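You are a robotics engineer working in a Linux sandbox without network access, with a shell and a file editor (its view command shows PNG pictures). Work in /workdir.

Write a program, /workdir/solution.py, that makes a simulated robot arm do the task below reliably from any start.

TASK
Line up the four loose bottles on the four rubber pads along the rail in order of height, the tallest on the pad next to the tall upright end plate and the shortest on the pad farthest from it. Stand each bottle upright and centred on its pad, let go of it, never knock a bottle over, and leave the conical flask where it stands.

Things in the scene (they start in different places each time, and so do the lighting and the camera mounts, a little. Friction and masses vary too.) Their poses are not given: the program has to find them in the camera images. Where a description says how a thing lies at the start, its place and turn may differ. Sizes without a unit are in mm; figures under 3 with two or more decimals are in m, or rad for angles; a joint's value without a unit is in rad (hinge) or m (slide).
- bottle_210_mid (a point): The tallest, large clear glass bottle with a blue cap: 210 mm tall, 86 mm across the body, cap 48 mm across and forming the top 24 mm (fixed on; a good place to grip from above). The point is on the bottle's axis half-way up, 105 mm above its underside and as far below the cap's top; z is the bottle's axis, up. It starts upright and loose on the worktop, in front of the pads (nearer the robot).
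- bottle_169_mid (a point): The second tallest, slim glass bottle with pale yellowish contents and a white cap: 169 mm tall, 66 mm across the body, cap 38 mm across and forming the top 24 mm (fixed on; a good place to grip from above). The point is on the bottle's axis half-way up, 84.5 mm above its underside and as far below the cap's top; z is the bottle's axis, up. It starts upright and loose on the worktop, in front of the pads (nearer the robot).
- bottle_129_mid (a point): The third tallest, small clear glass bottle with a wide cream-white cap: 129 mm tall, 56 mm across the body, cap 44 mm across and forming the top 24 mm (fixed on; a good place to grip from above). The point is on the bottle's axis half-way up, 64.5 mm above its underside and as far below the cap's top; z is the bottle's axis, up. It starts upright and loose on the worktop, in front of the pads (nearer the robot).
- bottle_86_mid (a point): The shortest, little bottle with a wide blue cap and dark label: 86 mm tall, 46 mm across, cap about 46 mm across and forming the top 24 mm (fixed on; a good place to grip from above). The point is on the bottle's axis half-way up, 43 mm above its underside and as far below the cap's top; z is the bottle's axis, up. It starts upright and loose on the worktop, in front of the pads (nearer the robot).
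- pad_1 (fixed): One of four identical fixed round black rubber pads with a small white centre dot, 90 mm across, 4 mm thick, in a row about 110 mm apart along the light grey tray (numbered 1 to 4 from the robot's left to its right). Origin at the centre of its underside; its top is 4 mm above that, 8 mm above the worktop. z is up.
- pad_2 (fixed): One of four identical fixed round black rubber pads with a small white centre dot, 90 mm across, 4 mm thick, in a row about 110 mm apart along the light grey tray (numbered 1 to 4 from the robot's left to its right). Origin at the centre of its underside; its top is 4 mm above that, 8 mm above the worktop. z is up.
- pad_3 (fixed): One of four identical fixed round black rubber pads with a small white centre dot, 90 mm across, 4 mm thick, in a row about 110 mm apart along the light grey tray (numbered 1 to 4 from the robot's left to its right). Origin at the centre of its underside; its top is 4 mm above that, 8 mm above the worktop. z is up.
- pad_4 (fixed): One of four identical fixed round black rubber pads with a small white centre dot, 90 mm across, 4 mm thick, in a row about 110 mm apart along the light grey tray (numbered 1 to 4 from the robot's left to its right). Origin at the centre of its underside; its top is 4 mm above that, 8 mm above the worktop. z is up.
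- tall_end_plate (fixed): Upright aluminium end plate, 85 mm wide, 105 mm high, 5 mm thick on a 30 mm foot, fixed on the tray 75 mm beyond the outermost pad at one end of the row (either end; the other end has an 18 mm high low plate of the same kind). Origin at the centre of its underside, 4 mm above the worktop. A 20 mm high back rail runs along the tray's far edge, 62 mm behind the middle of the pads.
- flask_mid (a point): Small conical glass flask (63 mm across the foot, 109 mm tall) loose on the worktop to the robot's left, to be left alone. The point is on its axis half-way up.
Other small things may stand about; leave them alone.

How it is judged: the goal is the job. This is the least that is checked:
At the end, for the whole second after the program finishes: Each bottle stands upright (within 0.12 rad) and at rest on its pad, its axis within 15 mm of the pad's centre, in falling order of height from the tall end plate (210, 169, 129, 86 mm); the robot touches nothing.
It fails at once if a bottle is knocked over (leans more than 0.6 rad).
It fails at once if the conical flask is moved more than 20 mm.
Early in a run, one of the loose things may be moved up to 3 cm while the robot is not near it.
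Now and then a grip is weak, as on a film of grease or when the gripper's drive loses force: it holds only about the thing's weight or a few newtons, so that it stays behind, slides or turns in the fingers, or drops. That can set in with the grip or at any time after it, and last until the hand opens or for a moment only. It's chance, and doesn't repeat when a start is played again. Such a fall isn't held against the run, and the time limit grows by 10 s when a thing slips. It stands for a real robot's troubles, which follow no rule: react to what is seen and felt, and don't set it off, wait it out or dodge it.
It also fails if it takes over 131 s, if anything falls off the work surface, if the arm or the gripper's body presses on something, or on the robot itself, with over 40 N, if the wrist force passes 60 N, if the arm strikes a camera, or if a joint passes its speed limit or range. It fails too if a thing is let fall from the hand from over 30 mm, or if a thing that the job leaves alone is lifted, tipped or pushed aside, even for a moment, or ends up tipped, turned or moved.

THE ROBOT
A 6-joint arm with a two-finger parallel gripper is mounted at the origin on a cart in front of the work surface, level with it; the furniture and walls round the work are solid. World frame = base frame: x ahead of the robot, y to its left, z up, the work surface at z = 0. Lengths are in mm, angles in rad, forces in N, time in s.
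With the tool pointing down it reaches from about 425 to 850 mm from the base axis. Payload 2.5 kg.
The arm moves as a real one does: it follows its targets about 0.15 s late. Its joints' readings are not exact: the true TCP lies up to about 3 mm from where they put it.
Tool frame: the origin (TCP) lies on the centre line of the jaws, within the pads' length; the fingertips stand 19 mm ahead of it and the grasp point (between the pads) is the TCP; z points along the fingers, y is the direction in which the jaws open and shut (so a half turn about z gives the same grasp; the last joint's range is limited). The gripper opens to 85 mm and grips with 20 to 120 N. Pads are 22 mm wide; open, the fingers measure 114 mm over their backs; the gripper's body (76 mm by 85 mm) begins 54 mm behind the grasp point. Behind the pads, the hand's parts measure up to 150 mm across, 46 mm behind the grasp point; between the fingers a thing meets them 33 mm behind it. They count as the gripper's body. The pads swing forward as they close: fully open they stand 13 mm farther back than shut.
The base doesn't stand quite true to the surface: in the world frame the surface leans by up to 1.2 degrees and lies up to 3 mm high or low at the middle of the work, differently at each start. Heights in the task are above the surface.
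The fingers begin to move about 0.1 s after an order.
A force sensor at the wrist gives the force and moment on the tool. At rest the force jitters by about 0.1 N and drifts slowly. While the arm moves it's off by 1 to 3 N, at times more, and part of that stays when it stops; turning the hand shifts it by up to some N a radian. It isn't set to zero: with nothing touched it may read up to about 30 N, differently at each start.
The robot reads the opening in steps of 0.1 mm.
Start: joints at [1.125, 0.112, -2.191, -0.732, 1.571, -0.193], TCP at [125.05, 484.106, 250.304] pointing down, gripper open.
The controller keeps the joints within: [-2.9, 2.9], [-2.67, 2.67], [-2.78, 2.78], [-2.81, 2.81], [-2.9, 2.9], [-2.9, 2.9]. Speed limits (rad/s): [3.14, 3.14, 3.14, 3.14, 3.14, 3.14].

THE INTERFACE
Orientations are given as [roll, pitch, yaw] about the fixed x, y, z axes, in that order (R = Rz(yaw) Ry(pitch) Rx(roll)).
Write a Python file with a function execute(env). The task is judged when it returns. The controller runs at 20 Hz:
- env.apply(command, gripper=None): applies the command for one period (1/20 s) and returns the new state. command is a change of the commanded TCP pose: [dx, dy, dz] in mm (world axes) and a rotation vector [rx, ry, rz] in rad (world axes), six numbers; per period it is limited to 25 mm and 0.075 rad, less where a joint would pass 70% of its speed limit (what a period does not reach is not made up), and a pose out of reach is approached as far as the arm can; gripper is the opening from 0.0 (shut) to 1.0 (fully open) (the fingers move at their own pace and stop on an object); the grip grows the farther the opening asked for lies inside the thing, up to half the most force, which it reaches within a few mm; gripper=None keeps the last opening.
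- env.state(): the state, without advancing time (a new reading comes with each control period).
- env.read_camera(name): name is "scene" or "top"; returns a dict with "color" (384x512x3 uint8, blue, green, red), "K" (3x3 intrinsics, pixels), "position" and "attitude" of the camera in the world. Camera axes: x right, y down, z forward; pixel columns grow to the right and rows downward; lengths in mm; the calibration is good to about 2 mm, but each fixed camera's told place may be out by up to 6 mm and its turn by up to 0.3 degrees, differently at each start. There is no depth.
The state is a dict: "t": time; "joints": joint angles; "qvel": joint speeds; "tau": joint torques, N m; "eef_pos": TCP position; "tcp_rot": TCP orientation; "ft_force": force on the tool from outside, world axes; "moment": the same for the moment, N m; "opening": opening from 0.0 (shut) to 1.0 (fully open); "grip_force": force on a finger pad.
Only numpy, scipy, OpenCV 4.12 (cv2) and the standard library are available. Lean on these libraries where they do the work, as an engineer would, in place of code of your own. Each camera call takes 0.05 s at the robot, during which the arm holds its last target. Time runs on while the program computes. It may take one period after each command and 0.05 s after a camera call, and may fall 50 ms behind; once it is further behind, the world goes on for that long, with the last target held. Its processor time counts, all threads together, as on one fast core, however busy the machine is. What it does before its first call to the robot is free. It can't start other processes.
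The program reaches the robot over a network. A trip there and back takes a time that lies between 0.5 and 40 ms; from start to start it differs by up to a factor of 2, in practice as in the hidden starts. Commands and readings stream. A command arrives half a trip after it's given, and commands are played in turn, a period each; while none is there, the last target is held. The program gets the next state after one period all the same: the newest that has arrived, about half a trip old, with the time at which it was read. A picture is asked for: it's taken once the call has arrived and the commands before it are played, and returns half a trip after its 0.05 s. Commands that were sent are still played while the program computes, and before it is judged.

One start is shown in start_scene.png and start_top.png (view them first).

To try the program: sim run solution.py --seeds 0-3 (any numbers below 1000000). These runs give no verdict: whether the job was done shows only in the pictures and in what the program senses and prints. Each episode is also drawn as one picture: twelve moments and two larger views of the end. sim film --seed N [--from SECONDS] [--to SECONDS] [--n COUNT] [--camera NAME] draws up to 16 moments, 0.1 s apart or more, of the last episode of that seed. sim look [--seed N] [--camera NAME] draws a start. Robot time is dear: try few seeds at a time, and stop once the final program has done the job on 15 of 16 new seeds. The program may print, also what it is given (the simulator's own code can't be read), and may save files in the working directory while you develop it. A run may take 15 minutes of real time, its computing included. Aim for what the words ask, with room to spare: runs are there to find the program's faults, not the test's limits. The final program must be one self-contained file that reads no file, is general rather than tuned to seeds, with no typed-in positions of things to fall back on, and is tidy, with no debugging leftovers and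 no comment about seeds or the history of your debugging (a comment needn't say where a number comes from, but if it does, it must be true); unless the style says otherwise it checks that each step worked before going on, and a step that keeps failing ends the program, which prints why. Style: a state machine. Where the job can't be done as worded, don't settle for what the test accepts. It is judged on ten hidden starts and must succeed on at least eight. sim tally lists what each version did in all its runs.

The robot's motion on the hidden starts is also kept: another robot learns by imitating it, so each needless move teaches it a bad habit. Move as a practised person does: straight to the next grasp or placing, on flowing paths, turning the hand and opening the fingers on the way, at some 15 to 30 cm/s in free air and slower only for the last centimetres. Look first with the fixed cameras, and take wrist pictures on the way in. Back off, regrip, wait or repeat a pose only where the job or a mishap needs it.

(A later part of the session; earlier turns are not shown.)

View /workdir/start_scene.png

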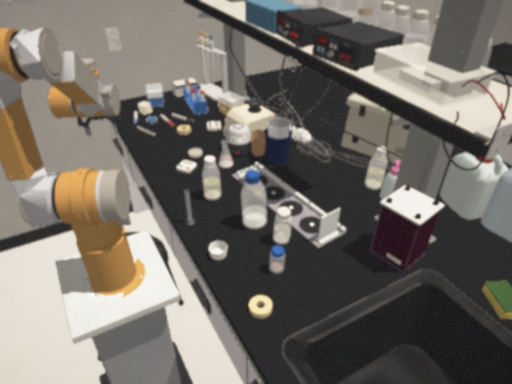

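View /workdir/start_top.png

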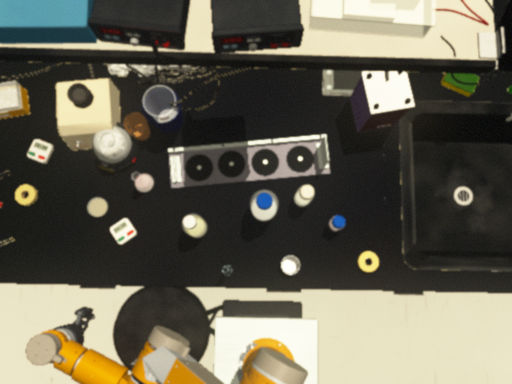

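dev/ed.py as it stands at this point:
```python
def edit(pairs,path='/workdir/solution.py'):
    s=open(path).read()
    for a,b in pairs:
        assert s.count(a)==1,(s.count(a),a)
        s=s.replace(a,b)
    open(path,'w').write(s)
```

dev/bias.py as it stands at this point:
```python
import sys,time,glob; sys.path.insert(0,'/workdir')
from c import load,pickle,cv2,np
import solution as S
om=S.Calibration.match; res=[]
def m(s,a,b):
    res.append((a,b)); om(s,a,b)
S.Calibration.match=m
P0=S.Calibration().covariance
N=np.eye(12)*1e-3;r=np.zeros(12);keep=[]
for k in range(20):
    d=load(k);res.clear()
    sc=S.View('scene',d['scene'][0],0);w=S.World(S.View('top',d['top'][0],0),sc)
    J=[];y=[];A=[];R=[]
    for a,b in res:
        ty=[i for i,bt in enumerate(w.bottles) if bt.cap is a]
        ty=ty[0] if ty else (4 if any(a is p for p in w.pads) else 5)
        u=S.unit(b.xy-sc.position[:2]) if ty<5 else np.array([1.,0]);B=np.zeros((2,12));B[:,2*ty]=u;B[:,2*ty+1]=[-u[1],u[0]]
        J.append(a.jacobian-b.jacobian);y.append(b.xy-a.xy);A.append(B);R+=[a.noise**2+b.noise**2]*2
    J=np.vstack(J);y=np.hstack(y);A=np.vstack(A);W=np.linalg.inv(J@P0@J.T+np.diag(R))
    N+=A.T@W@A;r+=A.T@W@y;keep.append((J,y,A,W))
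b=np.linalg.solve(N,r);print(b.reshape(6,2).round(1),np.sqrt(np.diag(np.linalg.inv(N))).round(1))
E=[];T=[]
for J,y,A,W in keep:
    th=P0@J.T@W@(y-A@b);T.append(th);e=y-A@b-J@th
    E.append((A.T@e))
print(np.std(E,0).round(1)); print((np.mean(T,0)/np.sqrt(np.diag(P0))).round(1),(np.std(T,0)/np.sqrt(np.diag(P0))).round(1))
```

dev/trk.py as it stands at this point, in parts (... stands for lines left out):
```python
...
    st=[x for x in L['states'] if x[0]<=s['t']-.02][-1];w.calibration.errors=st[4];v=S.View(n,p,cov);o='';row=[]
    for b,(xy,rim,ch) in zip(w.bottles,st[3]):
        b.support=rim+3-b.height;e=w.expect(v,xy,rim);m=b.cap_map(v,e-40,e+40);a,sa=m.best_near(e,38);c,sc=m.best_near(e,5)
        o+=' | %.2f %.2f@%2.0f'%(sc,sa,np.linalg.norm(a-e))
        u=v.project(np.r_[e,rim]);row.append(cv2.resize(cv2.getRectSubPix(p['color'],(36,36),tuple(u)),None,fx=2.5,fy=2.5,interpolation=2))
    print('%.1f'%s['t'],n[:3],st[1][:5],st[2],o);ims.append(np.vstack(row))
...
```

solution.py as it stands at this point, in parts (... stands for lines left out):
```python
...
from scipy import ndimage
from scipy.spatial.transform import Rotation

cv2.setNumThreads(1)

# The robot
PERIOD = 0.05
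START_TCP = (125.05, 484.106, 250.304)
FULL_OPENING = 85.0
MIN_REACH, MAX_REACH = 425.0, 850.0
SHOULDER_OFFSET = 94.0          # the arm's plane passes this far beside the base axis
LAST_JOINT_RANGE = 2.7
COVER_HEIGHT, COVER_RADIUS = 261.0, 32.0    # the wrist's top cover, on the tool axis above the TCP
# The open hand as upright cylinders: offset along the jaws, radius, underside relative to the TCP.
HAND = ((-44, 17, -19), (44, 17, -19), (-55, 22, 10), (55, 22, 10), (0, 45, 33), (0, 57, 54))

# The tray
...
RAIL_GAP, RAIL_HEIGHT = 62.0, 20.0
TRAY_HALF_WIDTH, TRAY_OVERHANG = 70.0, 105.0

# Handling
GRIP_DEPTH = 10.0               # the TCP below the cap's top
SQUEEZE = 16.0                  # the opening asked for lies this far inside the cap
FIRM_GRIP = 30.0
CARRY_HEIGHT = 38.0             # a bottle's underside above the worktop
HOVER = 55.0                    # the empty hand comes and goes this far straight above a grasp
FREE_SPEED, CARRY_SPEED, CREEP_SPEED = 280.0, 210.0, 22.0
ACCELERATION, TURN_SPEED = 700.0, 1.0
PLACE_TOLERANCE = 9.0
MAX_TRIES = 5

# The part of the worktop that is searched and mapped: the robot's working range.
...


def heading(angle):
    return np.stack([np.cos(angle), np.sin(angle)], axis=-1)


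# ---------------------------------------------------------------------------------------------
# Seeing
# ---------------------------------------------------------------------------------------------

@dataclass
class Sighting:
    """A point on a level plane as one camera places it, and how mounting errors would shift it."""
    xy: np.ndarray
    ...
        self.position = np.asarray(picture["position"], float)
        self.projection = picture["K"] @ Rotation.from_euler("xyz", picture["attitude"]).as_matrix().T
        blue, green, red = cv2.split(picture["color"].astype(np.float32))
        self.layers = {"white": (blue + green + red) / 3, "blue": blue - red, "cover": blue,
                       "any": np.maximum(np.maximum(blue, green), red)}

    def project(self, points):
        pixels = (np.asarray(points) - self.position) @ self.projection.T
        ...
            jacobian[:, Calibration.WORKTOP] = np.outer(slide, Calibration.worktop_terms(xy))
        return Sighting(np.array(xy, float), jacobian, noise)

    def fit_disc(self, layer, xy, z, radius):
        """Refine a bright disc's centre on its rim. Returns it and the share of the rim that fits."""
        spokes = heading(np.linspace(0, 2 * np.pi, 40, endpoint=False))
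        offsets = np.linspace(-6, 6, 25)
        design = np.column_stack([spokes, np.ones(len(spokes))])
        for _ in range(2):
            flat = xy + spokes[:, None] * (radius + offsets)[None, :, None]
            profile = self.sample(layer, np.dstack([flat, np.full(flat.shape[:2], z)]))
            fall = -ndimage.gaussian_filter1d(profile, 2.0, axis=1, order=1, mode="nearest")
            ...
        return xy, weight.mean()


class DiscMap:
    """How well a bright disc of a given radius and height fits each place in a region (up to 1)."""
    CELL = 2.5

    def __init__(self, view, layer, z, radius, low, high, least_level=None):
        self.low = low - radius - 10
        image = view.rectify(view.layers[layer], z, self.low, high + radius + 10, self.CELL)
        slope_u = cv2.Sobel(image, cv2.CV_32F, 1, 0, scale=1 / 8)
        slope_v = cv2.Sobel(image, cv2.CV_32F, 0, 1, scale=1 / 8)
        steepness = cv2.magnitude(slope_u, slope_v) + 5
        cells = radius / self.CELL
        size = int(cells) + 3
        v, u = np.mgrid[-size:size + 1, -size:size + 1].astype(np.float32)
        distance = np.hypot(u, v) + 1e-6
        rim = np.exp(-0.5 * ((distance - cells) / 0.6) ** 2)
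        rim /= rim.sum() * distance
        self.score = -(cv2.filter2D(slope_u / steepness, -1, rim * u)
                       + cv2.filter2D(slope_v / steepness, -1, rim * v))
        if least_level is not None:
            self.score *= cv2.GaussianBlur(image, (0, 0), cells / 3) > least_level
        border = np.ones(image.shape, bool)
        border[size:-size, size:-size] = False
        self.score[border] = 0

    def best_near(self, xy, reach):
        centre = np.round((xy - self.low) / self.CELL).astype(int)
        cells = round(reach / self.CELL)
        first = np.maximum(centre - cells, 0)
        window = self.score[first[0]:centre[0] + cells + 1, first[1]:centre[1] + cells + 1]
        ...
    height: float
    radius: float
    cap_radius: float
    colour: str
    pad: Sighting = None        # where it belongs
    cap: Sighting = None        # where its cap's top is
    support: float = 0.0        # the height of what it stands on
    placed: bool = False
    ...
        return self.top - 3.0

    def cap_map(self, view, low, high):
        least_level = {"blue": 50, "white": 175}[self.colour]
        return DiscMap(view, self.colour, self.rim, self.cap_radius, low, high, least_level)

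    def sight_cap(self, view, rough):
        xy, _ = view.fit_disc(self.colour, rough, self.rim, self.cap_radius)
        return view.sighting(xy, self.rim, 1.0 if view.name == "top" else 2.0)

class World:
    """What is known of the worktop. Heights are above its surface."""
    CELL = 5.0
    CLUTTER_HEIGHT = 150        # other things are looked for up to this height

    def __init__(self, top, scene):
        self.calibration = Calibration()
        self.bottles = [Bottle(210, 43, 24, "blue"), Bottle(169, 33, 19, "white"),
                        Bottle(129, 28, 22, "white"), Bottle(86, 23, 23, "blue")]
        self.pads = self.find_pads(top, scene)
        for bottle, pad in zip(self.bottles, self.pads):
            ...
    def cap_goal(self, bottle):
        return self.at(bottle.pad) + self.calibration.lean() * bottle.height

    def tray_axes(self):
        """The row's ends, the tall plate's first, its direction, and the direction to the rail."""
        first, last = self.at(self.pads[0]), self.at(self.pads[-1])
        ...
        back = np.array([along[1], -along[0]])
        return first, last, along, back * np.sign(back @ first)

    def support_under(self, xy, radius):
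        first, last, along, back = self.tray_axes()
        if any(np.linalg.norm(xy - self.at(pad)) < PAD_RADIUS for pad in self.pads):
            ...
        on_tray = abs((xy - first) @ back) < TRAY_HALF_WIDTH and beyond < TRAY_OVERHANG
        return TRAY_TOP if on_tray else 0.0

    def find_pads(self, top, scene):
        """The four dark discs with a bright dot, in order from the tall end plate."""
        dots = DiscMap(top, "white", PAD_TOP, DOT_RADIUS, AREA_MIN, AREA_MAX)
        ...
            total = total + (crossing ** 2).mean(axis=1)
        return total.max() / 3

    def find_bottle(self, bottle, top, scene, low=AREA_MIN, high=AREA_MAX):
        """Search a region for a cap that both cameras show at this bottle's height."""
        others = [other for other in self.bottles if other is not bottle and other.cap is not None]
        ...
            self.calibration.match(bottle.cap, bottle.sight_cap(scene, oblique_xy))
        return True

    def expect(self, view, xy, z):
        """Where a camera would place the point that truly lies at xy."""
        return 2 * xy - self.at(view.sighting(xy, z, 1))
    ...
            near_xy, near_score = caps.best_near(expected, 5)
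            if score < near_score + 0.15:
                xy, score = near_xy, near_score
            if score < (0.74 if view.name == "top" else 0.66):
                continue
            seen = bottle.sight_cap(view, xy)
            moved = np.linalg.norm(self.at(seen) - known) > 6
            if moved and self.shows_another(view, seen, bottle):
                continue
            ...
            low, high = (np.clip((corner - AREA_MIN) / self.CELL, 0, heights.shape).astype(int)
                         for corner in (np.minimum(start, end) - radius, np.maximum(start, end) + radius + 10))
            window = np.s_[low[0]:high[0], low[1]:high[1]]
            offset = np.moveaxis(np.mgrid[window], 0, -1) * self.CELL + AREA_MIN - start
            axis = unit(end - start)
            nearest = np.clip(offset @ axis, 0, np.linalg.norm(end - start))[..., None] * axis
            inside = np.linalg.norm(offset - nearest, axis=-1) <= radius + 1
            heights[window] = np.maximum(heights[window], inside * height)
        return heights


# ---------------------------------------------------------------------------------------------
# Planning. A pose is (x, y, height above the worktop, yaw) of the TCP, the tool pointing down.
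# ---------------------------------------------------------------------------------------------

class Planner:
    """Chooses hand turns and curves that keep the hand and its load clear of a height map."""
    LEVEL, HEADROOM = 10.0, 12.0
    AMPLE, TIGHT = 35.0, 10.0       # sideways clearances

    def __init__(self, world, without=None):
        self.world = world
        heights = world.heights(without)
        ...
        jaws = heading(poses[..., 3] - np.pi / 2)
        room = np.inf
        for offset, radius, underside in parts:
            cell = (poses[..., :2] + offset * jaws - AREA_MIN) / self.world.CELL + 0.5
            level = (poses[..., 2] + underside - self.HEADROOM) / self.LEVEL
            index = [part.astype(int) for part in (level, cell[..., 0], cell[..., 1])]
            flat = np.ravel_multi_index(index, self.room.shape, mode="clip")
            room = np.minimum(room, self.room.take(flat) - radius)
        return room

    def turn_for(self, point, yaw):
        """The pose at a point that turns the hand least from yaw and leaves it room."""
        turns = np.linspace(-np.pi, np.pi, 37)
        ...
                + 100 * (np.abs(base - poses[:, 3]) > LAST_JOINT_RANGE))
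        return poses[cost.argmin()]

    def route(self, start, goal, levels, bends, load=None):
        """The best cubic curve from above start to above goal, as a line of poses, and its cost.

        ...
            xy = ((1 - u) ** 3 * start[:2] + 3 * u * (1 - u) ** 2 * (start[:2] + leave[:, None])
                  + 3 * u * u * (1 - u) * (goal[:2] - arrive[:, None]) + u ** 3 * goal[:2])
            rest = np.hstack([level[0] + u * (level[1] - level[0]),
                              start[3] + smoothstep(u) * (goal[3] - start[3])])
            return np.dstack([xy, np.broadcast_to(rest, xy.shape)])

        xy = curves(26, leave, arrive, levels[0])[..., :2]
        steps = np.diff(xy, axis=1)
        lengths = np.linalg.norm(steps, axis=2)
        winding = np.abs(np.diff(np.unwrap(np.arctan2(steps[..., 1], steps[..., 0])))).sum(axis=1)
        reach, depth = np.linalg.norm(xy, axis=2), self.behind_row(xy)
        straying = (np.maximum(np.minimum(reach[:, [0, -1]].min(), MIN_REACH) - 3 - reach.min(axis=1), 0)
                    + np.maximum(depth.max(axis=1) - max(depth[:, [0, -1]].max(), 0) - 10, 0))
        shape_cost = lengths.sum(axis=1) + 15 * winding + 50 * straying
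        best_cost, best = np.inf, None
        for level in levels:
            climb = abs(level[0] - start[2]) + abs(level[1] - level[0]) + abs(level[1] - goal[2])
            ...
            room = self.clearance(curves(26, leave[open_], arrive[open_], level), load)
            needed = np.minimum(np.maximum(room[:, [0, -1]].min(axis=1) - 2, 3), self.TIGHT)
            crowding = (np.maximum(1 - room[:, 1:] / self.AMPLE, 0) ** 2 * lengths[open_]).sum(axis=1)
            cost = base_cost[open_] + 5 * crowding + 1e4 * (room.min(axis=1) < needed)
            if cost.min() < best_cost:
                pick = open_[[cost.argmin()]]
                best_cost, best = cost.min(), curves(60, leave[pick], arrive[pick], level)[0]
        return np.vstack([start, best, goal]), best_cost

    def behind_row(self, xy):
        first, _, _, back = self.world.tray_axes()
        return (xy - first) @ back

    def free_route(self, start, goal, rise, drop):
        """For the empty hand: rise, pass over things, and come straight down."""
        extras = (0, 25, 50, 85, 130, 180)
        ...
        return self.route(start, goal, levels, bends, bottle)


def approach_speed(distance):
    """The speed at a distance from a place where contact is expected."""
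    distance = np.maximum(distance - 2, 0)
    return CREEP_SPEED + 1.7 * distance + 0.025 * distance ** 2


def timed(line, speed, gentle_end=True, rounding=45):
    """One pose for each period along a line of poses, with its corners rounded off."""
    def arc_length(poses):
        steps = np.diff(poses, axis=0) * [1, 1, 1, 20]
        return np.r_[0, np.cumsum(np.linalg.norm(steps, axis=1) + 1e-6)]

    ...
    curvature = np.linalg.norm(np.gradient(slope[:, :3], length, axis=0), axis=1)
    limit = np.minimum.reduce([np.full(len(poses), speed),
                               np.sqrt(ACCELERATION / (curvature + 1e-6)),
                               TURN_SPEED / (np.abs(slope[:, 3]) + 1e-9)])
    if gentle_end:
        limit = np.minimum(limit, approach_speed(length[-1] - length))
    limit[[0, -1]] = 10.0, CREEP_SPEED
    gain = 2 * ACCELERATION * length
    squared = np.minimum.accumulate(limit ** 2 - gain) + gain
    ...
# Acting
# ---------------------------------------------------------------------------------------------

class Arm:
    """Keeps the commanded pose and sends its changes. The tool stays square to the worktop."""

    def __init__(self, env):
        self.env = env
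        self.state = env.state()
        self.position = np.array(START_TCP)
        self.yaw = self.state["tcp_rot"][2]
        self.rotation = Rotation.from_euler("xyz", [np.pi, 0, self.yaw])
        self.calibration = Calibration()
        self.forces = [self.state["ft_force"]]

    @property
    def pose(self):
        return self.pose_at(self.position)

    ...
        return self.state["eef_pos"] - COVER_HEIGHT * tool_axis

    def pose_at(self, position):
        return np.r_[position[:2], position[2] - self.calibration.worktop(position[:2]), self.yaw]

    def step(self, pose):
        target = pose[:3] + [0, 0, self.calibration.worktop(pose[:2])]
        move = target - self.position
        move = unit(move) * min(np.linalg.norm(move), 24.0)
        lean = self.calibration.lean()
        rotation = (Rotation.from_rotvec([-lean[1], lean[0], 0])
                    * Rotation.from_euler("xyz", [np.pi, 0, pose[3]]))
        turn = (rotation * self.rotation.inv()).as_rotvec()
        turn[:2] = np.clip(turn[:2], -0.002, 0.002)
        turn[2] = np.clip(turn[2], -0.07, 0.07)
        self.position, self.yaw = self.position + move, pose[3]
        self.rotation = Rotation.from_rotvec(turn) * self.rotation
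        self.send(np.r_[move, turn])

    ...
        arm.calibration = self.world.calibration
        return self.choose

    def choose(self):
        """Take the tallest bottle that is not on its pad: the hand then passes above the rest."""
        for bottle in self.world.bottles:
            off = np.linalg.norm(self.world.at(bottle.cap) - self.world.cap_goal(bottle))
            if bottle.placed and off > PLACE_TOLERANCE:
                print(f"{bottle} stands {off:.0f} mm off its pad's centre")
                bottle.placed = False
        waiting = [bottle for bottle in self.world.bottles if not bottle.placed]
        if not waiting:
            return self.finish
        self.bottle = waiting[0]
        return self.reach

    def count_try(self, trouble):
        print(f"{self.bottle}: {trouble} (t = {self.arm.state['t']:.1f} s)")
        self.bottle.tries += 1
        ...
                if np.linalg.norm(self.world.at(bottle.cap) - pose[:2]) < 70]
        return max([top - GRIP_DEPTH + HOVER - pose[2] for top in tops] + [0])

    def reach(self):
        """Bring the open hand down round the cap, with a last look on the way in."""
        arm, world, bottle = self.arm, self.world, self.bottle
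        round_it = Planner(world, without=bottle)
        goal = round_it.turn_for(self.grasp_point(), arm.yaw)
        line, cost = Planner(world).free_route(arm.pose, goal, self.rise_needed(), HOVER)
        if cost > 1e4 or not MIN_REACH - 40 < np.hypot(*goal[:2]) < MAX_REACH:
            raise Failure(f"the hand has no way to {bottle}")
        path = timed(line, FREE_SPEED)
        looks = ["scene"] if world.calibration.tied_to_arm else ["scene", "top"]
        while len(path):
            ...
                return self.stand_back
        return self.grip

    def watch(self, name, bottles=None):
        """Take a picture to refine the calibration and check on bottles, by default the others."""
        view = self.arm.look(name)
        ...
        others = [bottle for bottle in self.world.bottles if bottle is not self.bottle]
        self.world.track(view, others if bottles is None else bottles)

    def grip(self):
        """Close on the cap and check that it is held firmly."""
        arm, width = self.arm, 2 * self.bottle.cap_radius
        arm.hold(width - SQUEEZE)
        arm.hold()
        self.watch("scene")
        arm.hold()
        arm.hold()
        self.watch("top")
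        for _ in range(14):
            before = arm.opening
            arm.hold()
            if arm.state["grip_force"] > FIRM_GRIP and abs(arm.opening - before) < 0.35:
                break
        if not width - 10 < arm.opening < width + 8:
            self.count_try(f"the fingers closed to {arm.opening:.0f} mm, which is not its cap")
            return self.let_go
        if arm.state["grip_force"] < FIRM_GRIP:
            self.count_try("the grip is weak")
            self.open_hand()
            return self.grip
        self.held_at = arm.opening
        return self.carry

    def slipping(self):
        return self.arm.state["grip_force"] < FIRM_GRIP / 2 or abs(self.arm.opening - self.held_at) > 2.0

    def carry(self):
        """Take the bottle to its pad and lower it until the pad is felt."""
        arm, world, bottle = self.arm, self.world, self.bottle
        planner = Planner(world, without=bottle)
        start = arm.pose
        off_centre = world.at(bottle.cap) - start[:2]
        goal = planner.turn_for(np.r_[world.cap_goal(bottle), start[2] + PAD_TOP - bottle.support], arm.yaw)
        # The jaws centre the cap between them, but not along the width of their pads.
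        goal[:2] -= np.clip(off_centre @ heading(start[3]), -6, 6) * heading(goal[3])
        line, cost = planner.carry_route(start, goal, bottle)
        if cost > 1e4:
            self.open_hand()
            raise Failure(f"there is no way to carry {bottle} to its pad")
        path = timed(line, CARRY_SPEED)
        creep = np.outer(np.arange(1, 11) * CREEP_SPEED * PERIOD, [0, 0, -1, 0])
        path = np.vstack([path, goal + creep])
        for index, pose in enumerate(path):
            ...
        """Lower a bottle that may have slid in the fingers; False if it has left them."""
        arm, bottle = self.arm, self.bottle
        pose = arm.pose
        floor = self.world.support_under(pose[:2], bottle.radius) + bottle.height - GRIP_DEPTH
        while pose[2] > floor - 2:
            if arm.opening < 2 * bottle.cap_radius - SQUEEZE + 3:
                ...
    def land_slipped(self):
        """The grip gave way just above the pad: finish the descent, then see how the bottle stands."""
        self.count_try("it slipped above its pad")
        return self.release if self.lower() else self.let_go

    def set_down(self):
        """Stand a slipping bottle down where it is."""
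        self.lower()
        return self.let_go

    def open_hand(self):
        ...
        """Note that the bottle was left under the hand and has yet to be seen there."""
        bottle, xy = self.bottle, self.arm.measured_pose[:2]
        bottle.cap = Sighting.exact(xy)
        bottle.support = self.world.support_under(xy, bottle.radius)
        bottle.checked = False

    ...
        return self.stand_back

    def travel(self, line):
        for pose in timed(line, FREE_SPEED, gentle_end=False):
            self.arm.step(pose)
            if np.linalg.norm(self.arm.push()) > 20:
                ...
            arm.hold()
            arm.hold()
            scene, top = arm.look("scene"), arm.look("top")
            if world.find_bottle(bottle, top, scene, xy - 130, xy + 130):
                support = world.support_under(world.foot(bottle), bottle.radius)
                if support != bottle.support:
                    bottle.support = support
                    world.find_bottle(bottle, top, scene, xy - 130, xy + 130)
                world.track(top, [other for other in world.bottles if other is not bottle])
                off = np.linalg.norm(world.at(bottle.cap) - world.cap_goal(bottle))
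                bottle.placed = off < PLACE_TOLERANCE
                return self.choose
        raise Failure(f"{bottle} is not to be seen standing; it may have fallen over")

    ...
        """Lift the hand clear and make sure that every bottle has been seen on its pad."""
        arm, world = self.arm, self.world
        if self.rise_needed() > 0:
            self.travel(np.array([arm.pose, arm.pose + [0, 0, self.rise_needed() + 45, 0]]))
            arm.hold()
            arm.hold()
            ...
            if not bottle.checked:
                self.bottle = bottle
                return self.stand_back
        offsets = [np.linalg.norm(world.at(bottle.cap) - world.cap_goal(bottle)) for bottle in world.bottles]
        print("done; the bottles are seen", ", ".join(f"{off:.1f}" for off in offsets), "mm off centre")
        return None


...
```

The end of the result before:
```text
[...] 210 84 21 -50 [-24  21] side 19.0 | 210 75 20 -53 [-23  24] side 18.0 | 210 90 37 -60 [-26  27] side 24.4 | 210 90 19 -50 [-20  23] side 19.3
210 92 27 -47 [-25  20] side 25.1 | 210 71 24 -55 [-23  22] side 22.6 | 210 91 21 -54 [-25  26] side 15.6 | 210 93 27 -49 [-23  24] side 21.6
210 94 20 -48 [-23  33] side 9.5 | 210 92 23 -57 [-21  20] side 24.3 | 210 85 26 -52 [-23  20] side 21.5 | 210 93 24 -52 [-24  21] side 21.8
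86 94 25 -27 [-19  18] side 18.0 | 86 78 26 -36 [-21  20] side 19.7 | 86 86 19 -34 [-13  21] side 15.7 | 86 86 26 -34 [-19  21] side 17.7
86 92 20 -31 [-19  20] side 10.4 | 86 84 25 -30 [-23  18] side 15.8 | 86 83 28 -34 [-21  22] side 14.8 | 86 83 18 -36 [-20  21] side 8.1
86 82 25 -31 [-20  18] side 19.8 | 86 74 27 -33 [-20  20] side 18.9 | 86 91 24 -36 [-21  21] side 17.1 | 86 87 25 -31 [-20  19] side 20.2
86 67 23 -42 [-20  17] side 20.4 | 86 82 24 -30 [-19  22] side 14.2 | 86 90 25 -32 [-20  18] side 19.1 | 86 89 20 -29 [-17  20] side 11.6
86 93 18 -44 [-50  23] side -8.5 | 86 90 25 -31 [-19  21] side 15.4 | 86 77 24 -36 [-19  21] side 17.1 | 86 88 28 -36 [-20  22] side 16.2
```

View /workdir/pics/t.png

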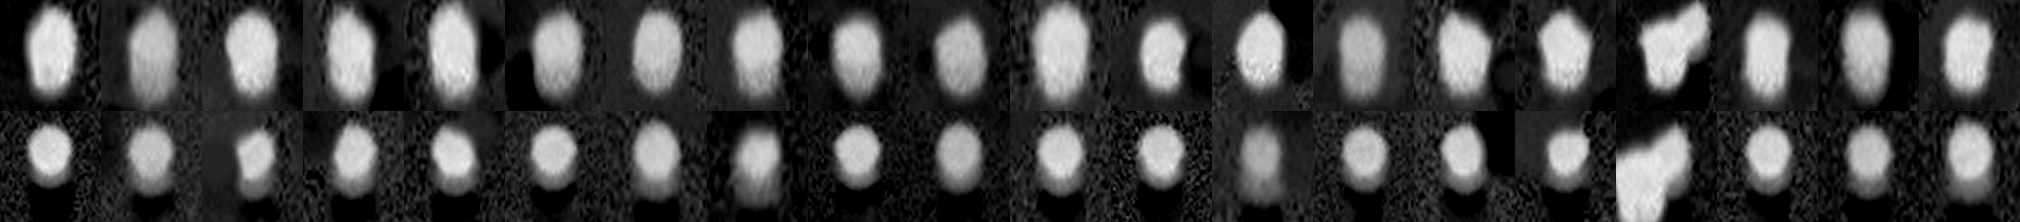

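```bash
cd /workdir/dev; cat > e2.py <<'E'
from ed import edit
import re
s=open('/workdir/solution.py').read()
def between(a,b): i=s.index(a); return s[i:s.index(b,i)]
edit([
("SHOULDER_OFFSET = 94.0 ","SHOULDER_OFFSET = 97.0 "),
("LAST_JOINT_RANGE = 2.7\n","LAST_JOINT_RANGE = 2.7\nWRIST_HEIGHT = 214.0            # the wrist's centre above the TCP\nBODY_RADIUS = 50.0              # the gripper's body, over its corners\n"),
("# Handling\n","""# Keep-out zone: a cable hangs from the shelf beyond this x and to the left of this y. It comes
# farthest forward at this height.
CABLE_X, CABLE_Y, CABLE_Z = 685.0, 100.0, 365.0
CABLE_SETBACK = 20.0            # near it the hand leans so as to stand this much farther from it

# Handling
"""),
("""        self.layers = {"white": (blue + green + red) / 3, "blue": blue - red, "cover": blue,
                       "any": np.maximum(np.maximum(blue, green), red)}
""","""        self.layers = {"white": (blue + green + red) / 3, "cover": blue,
                       "blue": 600 * np.clip(np.minimum(green - red, blue - green), 0, None) / (blue + NB),
                       "any": np.maximum(np.maximum(blue, green), red)}
"""),
("cv2.setNumThreads(1)\n","cv2.setNumThreads(1)\nNB=60\n"),
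('''    def fit_disc(self, layer, xy, z, radius):
        """Refine a bright disc's centre on its rim. Returns it and the share of the rim that fits."""
        spokes = heading(np.linspace(0, 2 * np.pi, 40, endpoint=False))
''','''    def sweep(self, xy, z, depth):
        """How far a point at xy seems to shift on the plane at height z when it sinks by depth."""
        return (self.position[:2] - xy) * depth / (self.position[2] - z + depth)

    def fit_disc(self, layer, xy, z, radius, depth=0.0):
        """Refine a bright disc's centre on its rim. Returns it and the share of the rim that fits."""
        spokes = heading(np.linspace(0, 2 * np.pi, 40, endpoint=False))
        sweep = self.sweep(xy, z, depth)
        hubs = np.outer(spokes @ sweep > 0, sweep)
'''),
("flat = xy + spokes[:, None]","flat = xy + hubs[:, None] + spokes[:, None]"),
(between("class DiscMap:","    def best_near"),'''class DiscMap:
    """How well a bright disc of a given radius and height fits each place in a region (up to 1).

    With a depth, the disc is the top of a cylinder whose side is bright as well.
    """
    CELL = 2.5

    def __init__(self, view, layer, z, radius, low, high, depth=0.0, least_level=None):
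        cells = radius / self.CELL
        sweep = view.sweep((low + high) / 2, z, depth) / self.CELL
        size = int(cells + np.abs(sweep).max()) + 3
        self.low = low - size * self.CELL
        image = view.rectify(view.layers[layer], z, self.low, high + size * self.CELL, self.CELL)
        slopes = [cv2.Sobel(image, cv2.CV_32F, *order, scale=1 / 8) for order in ((0, 1), (1, 0))]
        steepness = cv2.magnitude(*slopes) + 5
        grid = np.moveaxis(np.mgrid[-size:size + 1, -size:size + 1], 0, -1)
        outward = from_segment(grid, np.zeros(2), sweep)
        distance = np.linalg.norm(outward, axis=-1) + 1e-6
        rim = np.exp(-0.5 * ((distance - cells) / 0.6) ** 2)
        rim /= rim.sum() * distance
        score = -sum(cv2.filter2D(slope / steepness, -1, rim * outward[..., axis])
                     for axis, slope in enumerate(slopes))
        if least_level is not None:
            score *= cv2.GaussianBlur(image, (0, 0), cells / 3) > least_level
        self.score = np.pad(score[size:-size, size:-size], size)

'''),
("""    return np.stack([np.cos(angle), np.sin(angle)], axis=-1)
""",'''    return np.stack([np.cos(angle), np.sin(angle)], axis=-1)


def from_segment(points, start, end):
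    """The vectors to points from the nearest place on a line segment."""
    axis = unit(end - start)
    along = np.clip((points - start) @ axis, 0, np.linalg.norm(end - start))
    return points - start - along[..., None] * axis
'''),
("""            offset = np.moveaxis(np.mgrid[window], 0, -1) * self.CELL + AREA_MIN - start
            axis = unit(end - start)
            nearest = np.clip(offset @ axis, 0, np.linalg.norm(end - start))[..., None] * axis
            inside = np.linalg.norm(offset - nearest, axis=-1) <= radius + 1
""","""            cells = np.moveaxis(np.mgrid[window], 0, -1) * self.CELL + AREA_MIN
            inside = np.linalg.norm(from_segment(cells, start, end), axis=-1) <= radius + 1
"""),
("    colour: str\n","    colour: str\n    side: float = 0.0           # how much of the cap's side shows in the colour of its top\n"),
('Bottle(210, 43, 24, "blue")','Bottle(210, 43, 24, "blue", 18)'),
('Bottle(86, 23, 23, "blue")','Bottle(86, 23, 21, "blue", 7)'),
('{"blue": 50, "white": 175}','{"blue": 45, "white": 175}'),
("low, high, least_level)","low, high, self.side, least_level)"),
("rough, self.rim, self.cap_radius)","rough, self.rim, self.cap_radius, self.side)"),
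(between("    def find_bottle(","    def expect("),'''    def find_bottle(self, bottle, top, scene, low=AREA_MIN, high=AREA_MAX, slack=15):
        """Search a region for a cap that both cameras, give or take slack, show at the right height."""
        taken = [self.at(other.cap) for other in self.bottles if other is not bottle and other.cap]
        best_score, best = 1.1, None
        for view, second in ((top, scene), (scene, top)):
            for xy, score in bottle.cap_map(view, low, high).peaks(0.6):
                place = self.at(view.sighting(xy, bottle.rim, 1))
                if np.linalg.norm(place) < MIN_REACH - 50 or any(
                        np.linalg.norm(place - other) < 40 for other in taken):
                    continue
                expected = self.expect(second, place, bottle.rim)
                echo = bottle.cap_map(second, expected - slack, expected + slack).best_near(expected, slack)
                if score + echo[1] > best_score:
                    best_score, best = score + echo[1], {view: (xy, score), second: echo}
        if best is None:
            return False
        clear = [bottle.sight_cap(view, best[view][0]) for view in (top, scene)
                 if best[view][1] > self.CLEAR[view.name]]
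        if len(clear) == 2:
            self.calibration.match(*clear)
        bottle.cap, bottle.checked = clear[0] if clear else bottle.sight_cap(top, best[top][0]), True
        return True

'''),
("    CLUTTER_HEIGHT = 150 ",'    CLEAR = {"top": 0.72, "scene": 0.62}        # the least score of a cap that is clearly seen\n    CLUTTER_HEIGHT = 150 '),
('score < (0.74 if view.name == "top" else 0.66)','score < self.CLEAR[view.name]'),
("np.linalg.norm(self.at(seen) - known) > 6","np.linalg.norm(self.at(seen) - known) > MOVED"),
("PLACE_TOLERANCE = 9.0\n","MOVED = 7.0                     # a cap seen this far from its known place has moved\nPLACE_TOLERANCE = 9.0\n"),
("(x, y, height above the worktop, yaw) of the TCP, the tool pointing down.","(x, y, height above the worktop, yaw, pitch) of the TCP. At zero pitch the\n# tool points down; pitch leans it about the direction in which the jaws open."),
("class Planner:",'''def on_tool_axis(poses, height):
    """The x and y of the tool's axis at a height above the TCP."""
    return poses[..., :2] + height * np.sin(poses[..., 4:]) * heading(poses[..., 3])


def near_cable(xy):
    return xy[0] + BODY_RADIUS > CABLE_X - 5 and xy[1] > CABLE_Y


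class Planner:'''),
("""            cell = (poses[..., :2] + offset * jaws - AREA_MIN) / self.world.CELL + 0.5
""","""            centre = on_tool_axis(poses, max(underside, 0)) + offset * jaws
            cell = (centre - AREA_MIN) / self.world.CELL + 0.5
"""),
(between("    def turn_for(","    def route("),'''    def turn_for(self, point, yaw, pitch=0.0):
        """The pose at a point that turns the hand least from yaw and leaves it room."""
        yaws = yaw + np.linspace(-np.pi, np.pi, 49)
        poses = np.column_stack([np.tile(point, (len(yaws), 1)), yaws, np.full(len(yaws), pitch)])
        base = np.arctan2(point[1], point[0]) - np.arcsin(SHOULDER_OFFSET / np.hypot(*point[:2]))
        wrist = np.linalg.norm(on_tool_axis(poses, WRIST_HEIGHT), axis=1)
        barred = (np.abs(base - yaws) > LAST_JOINT_RANGE) | (wrist < min(MIN_REACH, np.hypot(*point[:2])) - 1)
        cost = np.abs(yaws - yaw) + np.maximum(self.AMPLE - self.clearance(poses), 0) ** 2 / 150
        if pitch and near_cable(point):     # lean towards the robot, away from the cable
            cost += 3 * np.abs(yaws)
            barred |= np.abs(yaws) > 0.9
        return poses[(cost + 100 * barred).argmin()]

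'''),
("""                              start[3] + smoothstep(u) * (goal[3] - start[3])])
            return np.dstack([xy, np.broadcast_to(rest, xy.shape)])

        xy = curves(26, leave, arrive, levels[0])[..., :2]
        steps = np.diff(xy, axis=1)
""","""                              start[3:] + smoothstep(u) * (goal[3:] - start[3:])])
            return np.dstack([xy, np.broadcast_to(rest, (len(xy), count, 3))])

        shapes = curves(26, leave, arrive, levels[0])
        steps = np.diff(shapes[..., :2], axis=1)
"""),
(between("        reach, depth = np.linalg.norm(xy","        best_cost, best = np.inf"),"""        shape_cost = lengths.sum(axis=1) + 15 * winding + 50 * self.straying(shapes)
"""),
(between("    def behind_row(","    def free_route("),'''    def straying(self, curves):
        """How far curves go too near the base, behind the pads or towards the cable, beyond their ends."""
        first, _, _, back = self.world.tray_axes()
        body = on_tool_axis(curves, 100)
        excesses = (MIN_REACH - np.linalg.norm(on_tool_axis(curves, WRIST_HEIGHT), axis=2),
                    (curves[..., :2] - first) @ back - 10,
                    np.minimum(body[..., 0] + BODY_RADIUS - CABLE_X, body[..., 1] - CABLE_Y))
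        return sum(np.maximum(excess.max(axis=1) - max(excess[0, 0], excess[0, -1], 0) - 2, 0)
                   for excess in excesses)

'''),
("* [1, 1, 1, 20]","* [1, 1, 1, 20, 20]"),
("TURN_SPEED / (np.abs(slope[:, 3]) + 1e-9)","TURN_SPEED / (np.linalg.norm(slope[:, 3:], axis=1) + 1e-9)"),
('''def approach_speed(distance):
    """The speed at a distance from a place where contact is expected."""
    distance = np.maximum(distance - 2, 0)
    return CREEP_SPEED + 1.7 * distance + 0.025 * distance ** 2


def timed(line, speed, gentle_end=True, rounding=45):
    """One pose for each period along a line of poses, with its corners rounded off."""
''','''def timed(line, speed, arrival_speed=None, rounding=45):
    """One pose for each period along a line of poses, with its corners rounded off.

    With an arrival speed the last centimetres are slow enough to feel a contact in time.
    """
'''),
("""    if gentle_end:
        limit = np.minimum(limit, approach_speed(length[-1] - length))
""","""    if arrival_speed:
        left = np.maximum(length[-1] - length - 2, 0)
        limit = np.minimum(limit, np.maximum(CREEP_SPEED + 1.7 * left + 0.025 * left ** 2, arrival_speed))
"""),
(between("class Arm:","    @property\n    def pose("),'''class Arm:
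    """Keeps the commanded pose, which is relative to the leaning worktop, and sends its changes."""

    def __init__(self, env):
        self.env = env
        self.state = env.state()
        self.position = np.array(START_TCP)
        self.yaw, self.pitch = self.state["tcp_rot"][2], 0.0
        self.rotation = Rotation.from_euler("xyz", [np.pi, 0, self.yaw])
        self.calibration = Calibration()
        self.lean = np.zeros(2)
        self.forces = [self.state["ft_force"]]

'''),
("        return np.r_[position[:2], position[2] - self.calibration.worktop(position[:2]), self.yaw]",
 "        height = position[2] - self.calibration.worktop(position[:2])\n        return np.r_[position[:2], height, self.yaw, self.pitch]"),
(between("        lean = self.calibration.lean()\n        rotation","        self.rotation = Rotation.from_rotvec(turn)"),"""        self.lean += np.clip(self.calibration.lean() - self.lean, -0.002, 0.002)
        rotation = (Rotation.from_rotvec([-self.lean[1], self.lean[0], 0])
                    * Rotation.from_euler("xyz", [np.pi, pose[4], pose[3]]))
        turn = (rotation * self.rotation.inv()).as_rotvec()
        turn = unit(turn) * min(np.linalg.norm(turn), 0.07)
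        self.position, self.yaw, self.pitch = self.position + move, pose[3], pose[4]
"""),
(between("    def choose(self):","    def count_try("),'''    def choose(self):
        """Take the tallest bottle that is not on its pad: the hand then passes above the rest."""
        for bottle in self.world.bottles:
            off = self.world.off_centre(bottle)
            if not bottle.placed or off > PLACE_TOLERANCE:
                self.bottle = bottle
                if bottle.placed:
                    bottle.placed = False
                    self.count_try(f"it stands {off:.0f} mm off its pad's centre")
                return self.reach
        return self.finish

'''),
("    def tray_axes(self):","""    def off_centre(self, bottle):
        return np.linalg.norm(self.foot(bottle) - self.at(bottle.pad))

    def tray_axes(self):"""),
(between("    def reach(self):","    def watch(self"),'''    def grasp_pose(self, planner):
        """The grasp, leaning if the bottle stands or is to stand near the cable."""
        point = self.grasp_point()
        if near_cable(point) or near_cable(self.world.at(self.bottle.pad)):
            return planner.turn_for(point, self.arm.yaw / 2, -CABLE_SETBACK / (CABLE_Z - point[2] - HOVER))
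        return planner.turn_for(point, self.arm.yaw)

    def reach(self):
        """Bring the open hand down round the cap, looking on the way in whether it has moved."""
        arm, world, bottle = self.arm, self.world, self.bottle
        round_it = Planner(world, without=bottle)
        goal = self.grasp_pose(round_it)
        line, cost = Planner(world).free_route(arm.pose, goal, self.rise_needed(), HOVER)
        if cost > Planner.BLOCKED or not MIN_REACH - 45 < np.hypot(*goal[:2]) < MAX_REACH:
            raise Failure(f"the hand has no way to {bottle}")
        path = timed(line, FREE_SPEED, GRASP_SPEED)
        looks = [("scene", 150)]        # the camera, and how far from the grasp it is asked
        if not world.calibration.tied_to_arm:
            looks += [("scene", 42), ("top", 24)]
        while len(path):
            left = np.linalg.norm(path[0, :3] - goal[:3])
            if looks and left < looks[0][1] and len(path) > 3:
                name, _ = looks.pop(0)
                before = bottle.cap
                arm.step((path[0] + path[1]) / 2)       # half a period ahead, to bridge the picture
                self.watch(name, [bottle] if name == "scene" else [])
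                moved = np.linalg.norm(world.at(bottle.cap) - world.at(before))
                shift = np.r_[self.grasp_point()[:2] - goal[:2], 0, 0, 0]
                path, goal = path[2:], goal + shift
                if moved > MOVED:
                    print(f"{bottle} has moved {moved:.0f} mm")
                    if left < HOVER or round_it.clearance(goal) < Planner.TIGHT:
                        arm.brake(path)
                        self.count_try("the grasp is planned again")
                        return self.reach
                periods = min(max(np.sum(path[:, 2] > goal[2] + 0.6 * HOVER), 6), len(path))
                path = path + smoothstep(np.arange(1, len(path) + 1) / periods)[:, None] * shift
            arm.step(path[0])
            path = path[1:]
            if np.linalg.norm(arm.push()) > (6 if left < 20 else 12):
                arm.yield_to_contact()
                self.count_try("the hand touched something on the way in")
                return self.stand_back
        return self.grip

    def regrip(self):
        """Bring the open hand, which is still round the cap, back to the grasp."""
        arm = self.arm
        goal = np.r_[self.grasp_point(), arm.pose[3:]]
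        for pose in timed(np.array([arm.pose, goal]), FREE_SPEED, GRASP_SPEED):
            arm.step(pose)
            if np.linalg.norm(arm.push()) > 8:
                arm.yield_to_contact()
                return self.stand_back
        return self.grip

'''),
("FREE_SPEED, CARRY_SPEED, CREEP_SPEED = 280.0, 210.0, 22.0","FREE_SPEED, CARRY_SPEED, GRASP_SPEED, CREEP_SPEED = 280.0, 210.0, 45.0, 22.0"),
("# sideways clearances\n","# sideways clearances\n    BLOCKED = 1e5                   # the cost of a route that is not clear\n"),
("5 * crowding + 1e4 *","5 * crowding + self.BLOCKED *"),
("        if cost > 1e4:\n","        if cost > Planner.BLOCKED:\n"),
(between("    def grip(self):","    def slipping("),'''    def grip(self):
        """Close on the cap and check that it is held firmly and in the middle of the pads."""
        arm, bottle = self.arm, self.bottle
        width = 2 * bottle.cap_radius
        for _ in range(4):
            arm.hold(width - SQUEEZE)
        self.watch("top")
        for _ in range(16):
            before = arm.opening
            arm.hold()
            if arm.state["grip_force"] > FIRM_GRIP and abs(arm.opening - before) < 1.0:
                break
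        self.watch("scene", self.world.bottles)
        if not width - 10 < arm.opening < width + 8:
            self.count_try(f"the fingers closed to {arm.opening:.0f} mm, which is not its cap")
            return self.let_go
        if abs(self.grip_offset()) > MOVED + 1:
            self.count_try(f"it is held {abs(self.grip_offset()):.0f} mm off the middle of the pads")
            self.open_hand()
            return self.regrip
        if arm.state["grip_force"] < FIRM_GRIP:
            self.count_try("the grip is weak")
            self.open_hand()
            return self.grip
        self.held_at = arm.opening
        return self.carry

    def grip_offset(self):
        """The cap's offset along the width of the pads, where the jaws do not centre it."""
        return (self.world.at(self.bottle.cap) - self.arm.pose[:2]) @ heading(self.arm.yaw)

'''),
("""        off_centre = world.at(bottle.cap) - start[:2]
        goal = planner.turn_for(np.r_[world.cap_goal(bottle), start[2] + PAD_TOP - bottle.support], arm.yaw)
        # The jaws centre the cap between them, but not along the width of their pads.
        goal[:2] -= np.clip(off_centre @ heading(start[3]), -6, 6) * heading(goal[3])
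""","""        point = np.r_[world.cap_goal(bottle), start[2] + PAD_TOP - bottle.support]
        goal = planner.turn_for(point, arm.yaw, arm.pitch)
        goal[:2] -= self.grip_offset() * heading(goal[3])
"""),
("timed(line, CARRY_SPEED)","timed(line, CARRY_SPEED, CREEP_SPEED)"),
("[0, 0, -1, 0])","[0, 0, -1, 0, 0])"),
('''        self.lower()
        return self.let_go
''','''        arm, world, bottle = self.arm, self.world, self.bottle
        if self.lower() and arm.state["grip_force"] > FIRM_GRIP and not world.on_tray(arm.pose[:2], bottle.radius):
            self.leave_bottle()
            self.open_hand()
            return self.regrip
        return self.let_go
'''),
('"""Stand a slipping bottle down where it is."""','"""Stand a slipping bottle down where it is; if it is sure to be there, grip it afresh."""'),
(between("    def support_under(","    def find_pads("),'''    def on_tray(self, xy, margin=0.0):
        first, last, along, back = self.tray_axes()
        beyond = max((first - xy) @ along, (xy - last) @ along)
        return abs((xy - first) @ back) < TRAY_HALF_WIDTH + margin and beyond < TRAY_OVERHANG + margin

    def support_under(self, xy):
        if any(np.linalg.norm(xy - self.at(pad)) < PAD_RADIUS for pad in self.pads):
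            return PAD_TOP
        return TRAY_TOP if self.on_tray(xy) else 0.0

'''),
("support_under(pose[:2], bottle.radius)","support_under(pose[:2])"),
("support_under(xy, bottle.radius)","support_under(xy)"),
("support_under(world.foot(bottle), bottle.radius)","support_under(world.foot(bottle))"),
("timed(line, FREE_SPEED, gentle_end=False)","timed(line, FREE_SPEED)"),
("if world.find_bottle(bottle, top, scene, xy - 130, xy + 130):","if world.find_bottle(bottle, top, scene, xy - 150, xy + 150, slack=10):"),
("   world.find_bottle(bottle, top, scene, xy - 130, xy + 130)","   world.find_bottle(bottle, top, scene, xy - 150, xy + 150, slack=5)"),
("""                off = np.linalg.norm(world.at(bottle.cap) - world.cap_goal(bottle))
                bottle.placed = off < PLACE_TOLERANCE
""","""                bottle.placed = world.off_centre(bottle) < PLACE_TOLERANCE
"""),
("[0, 0, self.rise_needed() + 45, 0]","[0, 0, self.rise_needed() + 20, 0, 0]"),
("""        offsets = [np.linalg.norm(world.at(bottle.cap) - world.cap_goal(bottle)) for bottle in world.bottles]
        print("done; the bottles are seen", ", ".join(f"{off:.1f}" for off in offsets), "mm off centre")
""","""        offsets = ", ".join(f"{world.off_centre(bottle):.1f}" for bottle in world.bottles)
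        print(f"done; the bottles are seen {offsets} mm off their pads' centres")
"""),
])
E
python3 e2.py; for nb in 20 60 150; do sed -i "s/^NB=.*/NB=$nb/" ../solution.py; echo NB $nb; python3 bias.py | head -7 | tr '\n' ' '; echo; done; sed -i "s/^NB=.*/NB=40/" ../solution.py; sed -i "s/o+=' | %.2f %.2f@%2.0f'%(sc,sa,np.linalg.norm(a-e))/o+=' | %.2f %.2f@%2.0f %4.1f'%(sc,sa,np.linalg.norm(a-e),np.linalg.norm(b.sight_cap(v,c).xy-e))/" trk.py; python3 trk.py 52882 | grep sce;  python3 trk.py 21583 | grep sce
```

```text
NB 20
[[-1.7  1. ]  [-0.1  0.2]  [ 0.5  0.8]  [ 3.7  1.7]  [ 1.3 -0.3]  [ 0.   0. ]] [ 1.9  1.5  1.8  1.5  1.8  1.5  1.7  1.5  1.8  1.5 31.6 31.6] [1.9 1.7 1.2 1.1 1.1 0.8 1.4 1.4 1.  0.9 0.  0. ] 
NB 60
[[-1.9  1. ]  [-0.2  0.2]  [ 0.4  0.8]  [ 3.6  1.4]  [ 1.2 -0.3]  [ 0.   0. ]] [ 1.9  1.5  1.8  1.5  1.8  1.5  1.7  1.5  1.8  1.5 31.6 31.6] [1.8 1.5 1.2 1.1 1.1 0.8 1.3 1.4 1.  0.8 0.  0. ] 
NB 150
[[-2.   1. ]  [-0.3  0.3]  [ 0.4  0.9]  [ 3.6  1.3]  [ 1.1 -0.3]  [ 0.   0. ]] [ 1.9  1.5  1.8  1.5  1.8  1.5  1.7  1.5  1.8  1.5 31.6 31.6] [1.8 1.5 1.3 1.1 1.  0.8 1.  1.2 1.  0.8 0.  0. ] 
1.9 sce reach 210  | 0.74 0.74@ 4  2.1 | 0.78 0.78@ 0  0.8 | 0.82 0.82@ 2  1.4 | 0.78 0.78@ 4  3.5
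3.5 sce grip 210  | 0.69 0.69@ 4  5.5 | -0.00 0.46@16  5.4 | 0.82 0.82@ 2  1.8 | 0.78 0.78@ 4  3.9
6.3 sce relea 210  | 0.00 0.00@53 10.3 | 0.78 0.78@ 0  1.9 | 0.83 0.83@ 2  1.2 | 0.78 0.78@ 4  4.6
7.3 sce reach 169  | 0.66 0.66@ 4  1.7 | 0.77 0.77@ 0  2.3 | 0.84 0.84@ 2  1.3 | 0.78 0.78@ 4  4.2
9.2 sce grip 169  | 0.71 0.71@ 4  1.8 | 0.00 0.00@53  4.5 | 0.82 0.82@ 4  1.4 | 0.77 0.77@ 4  3.8
12.9 sce relea 169  | 0.71 0.72@ 9  8.7 | 0.00 0.00@53  6.1 | 0.81 0.81@ 4  1.4 | 0.71 0.71@ 0  2.8
13.8 sce reach 129  | 0.17 0.17@ 6  8.4 | 0.66 0.66@ 6  0.7 | 0.78 0.78@ 2  1.5 | 0.70 0.70@ 0  1.3
15.7 sce grip 129  | 0.60 0.61@10  5.6 | 0.81 0.81@ 3  2.3 | 0.00 0.36@36  3.0 | 0.75 0.75@ 0  1.4
18.2 sce relea 129  | 0.00 -0.00@53  7.1 | 0.81 0.81@ 0  0.2 | -0.00 0.52@40  7.1 | 0.73 0.73@ 0  1.5
19.4 sce reach 86  | 0.63 0.69@13  7.6 | -0.00 -0.00@53 13.1 | 0.82 0.82@ 2  1.2 | 0.72 0.72@ 0  0.5
21.3 sce grip 86  | 0.70 0.70@ 2  4.1 | 0.81 0.81@ 0  0.4 | 0.82 0.82@ 2  1.0 | 0.70 0.70@ 4  3.1
24.4 sce relea 86  | 0.72 0.72@ 2  2.8 | 0.00 -0.00@53 11.7 | 0.82 0.82@ 0  0.1 | 0.00 0.00@53  4.2
25.4 sce finis 86  | 0.00 0.00@53  9.0 | 0.81 0.81@ 0  0.3 | 0.55 0.55@ 4  5.5 | 0.70 0.70@ 2  3.5
27.5 sce stand 86  | 0.71 0.71@ 2  2.0 | 0.81 0.81@ 0  0.1 | 0.82 0.82@ 0  0.2 | 0.72 0.72@ 2  3.6
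2.2 sce reach 210  | 0.80 0.80@ 5  4.3 | 0.75 0.75@ 0  1.2 | 0.64 0.64@ 2  1.2 | 0.84 0.84@ 4  4.7
3.9 sce grip 210  | 0.78 0.78@ 2  2.5 | 0.76 0.76@ 0  1.0 | 0.64 0.64@ 2  1.9 | 0.84 0.84@ 4  4.6
6.9 sce relea 210  | 0.00 0.00@53  7.8 | 0.82 0.82@ 0  1.0 | 0.00 0.53@35  2.2 | 0.84 0.84@ 4  3.8
9.1 sce stand 169  | 0.48 0.76@24  9.1 | 0.82 0.82@ 0  0.9 | 0.65 0.65@ 2  2.1 | 0.84 0.84@ 4  4.3
9.6 sce reach 210  | 0.76 0.76@ 6  6.3 | 0.82 0.82@ 0  0.7 | 0.64 0.64@ 4  2.2 | 0.84 0.84@ 4  3.7
11.3 sce grip 210  | 0.71 0.74@ 8  7.0 | 0.82 0.82@ 0  1.0 | 0.39 0.46@50  5.9 | 0.84 0.84@ 4  3.8
12.9 sce relea 210  | 0.68 0.70@11 11.3 | 0.82 0.82@ 0  1.0 | 0.00 0.55@35  2.2 | 0.84 0.84@ 4  4.5
15.1 sce stand 169  | 0.74 0.74@ 8  5.1 | 0.82 0.82@ 0  0.8 | 0.65 0.65@ 2  1.9 | 0.84 0.84@ 4  3.8
15.8 sce reach 169  | 0.75 0.75@ 8  4.7 | 0.82 0.82@ 0  0.6 | 0.71 0.71@ 6  3.6 | 0.84 0.84@ 4  3.7
17.5 sce grip 169  | -0.00 -0.00@53  7.1 | 0.63 0.63@ 5  1.9 | -0.00 0.00@53 11.8 | 0.84 0.84@ 4  4.5
20.8 sce relea 169  | 0.49 0.49@ 7  2.9 | 0.00 0.00@53  7.4 | 0.65 0.65@ 2  1.3 | 0.84 0.84@ 4  4.0
21.9 sce reach 129  | 0.35 0.41@13  7.0 | 0.77 0.77@ 2  3.4 | 0.65 0.65@ 2  2.0 | 0.84 0.84@ 4  3.9
23.8 sce grip 129  | 0.75 0.75@ 4  3.4 | 0.77 0.77@ 2  3.4 | 0.23 0.58@48  1.4 | 0.84 0.84@ 4  3.2
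27.2 sce stand 129  | 0.74 0.74@ 4  3.1 | 0.77 0.77@ 4  4.1 | 0.63 0.63@ 0  1.6 | 0.84 0.84@ 4  3.7
28.0 sce reach 129  | 0.75 0.75@ 8  3.1 | 0.77 0.77@ 4  3.1 | 0.63 0.63@ 0  0.2 | 0.84 0.84@ 4  3.6
29.7 sce grip 129  | 0.74 0.74@ 8  3.1 | 0.77 0.77@ 4  2.8 | 0.25 0.60@46  1.5 | 0.84 0.84@ 4  4.1
33.2 sce relea 129  | -0.00 0.00@53  7.1 | 0.73 0.73@ 5  5.6 | 0.00 0.00@53  1.1 | 0.84 0.84@ 4  4.0
34.8 sce reach 86  | 0.74 0.74@ 4  3.1 | 0.00 -0.00@53  4.6 | -0.00 0.27@53  5.0 | 0.84 0.84@ 4  4.0
36.5 sce grip 86  | 0.75 0.75@ 4  3.5 | 0.77 0.77@ 4  3.1 | 0.77 0.77@ 5  3.3 | 0.80 0.80@ 4  3.1
39.9 sce relea 86  | 0.74 0.75@ 8  5.9 | 0.00 0.28@20 11.3 | 0.76 0.76@ 0  1.1 | -0.00 -0.00@53  6.2
40.9 sce finis 86  | 0.00 -0.00@53  7.1 | 0.77 0.77@ 4  3.3 | 0.14 0.34@28  1.4 | 0.69 0.69@ 4  4.2
42.8 sce stand 86  | 0.75 0.75@ 4  4.6 | 0.77 0.77@ 4  3.7 | 0.77 0.77@ 0  0.3 | 0.77 0.77@ 4  2.2
```

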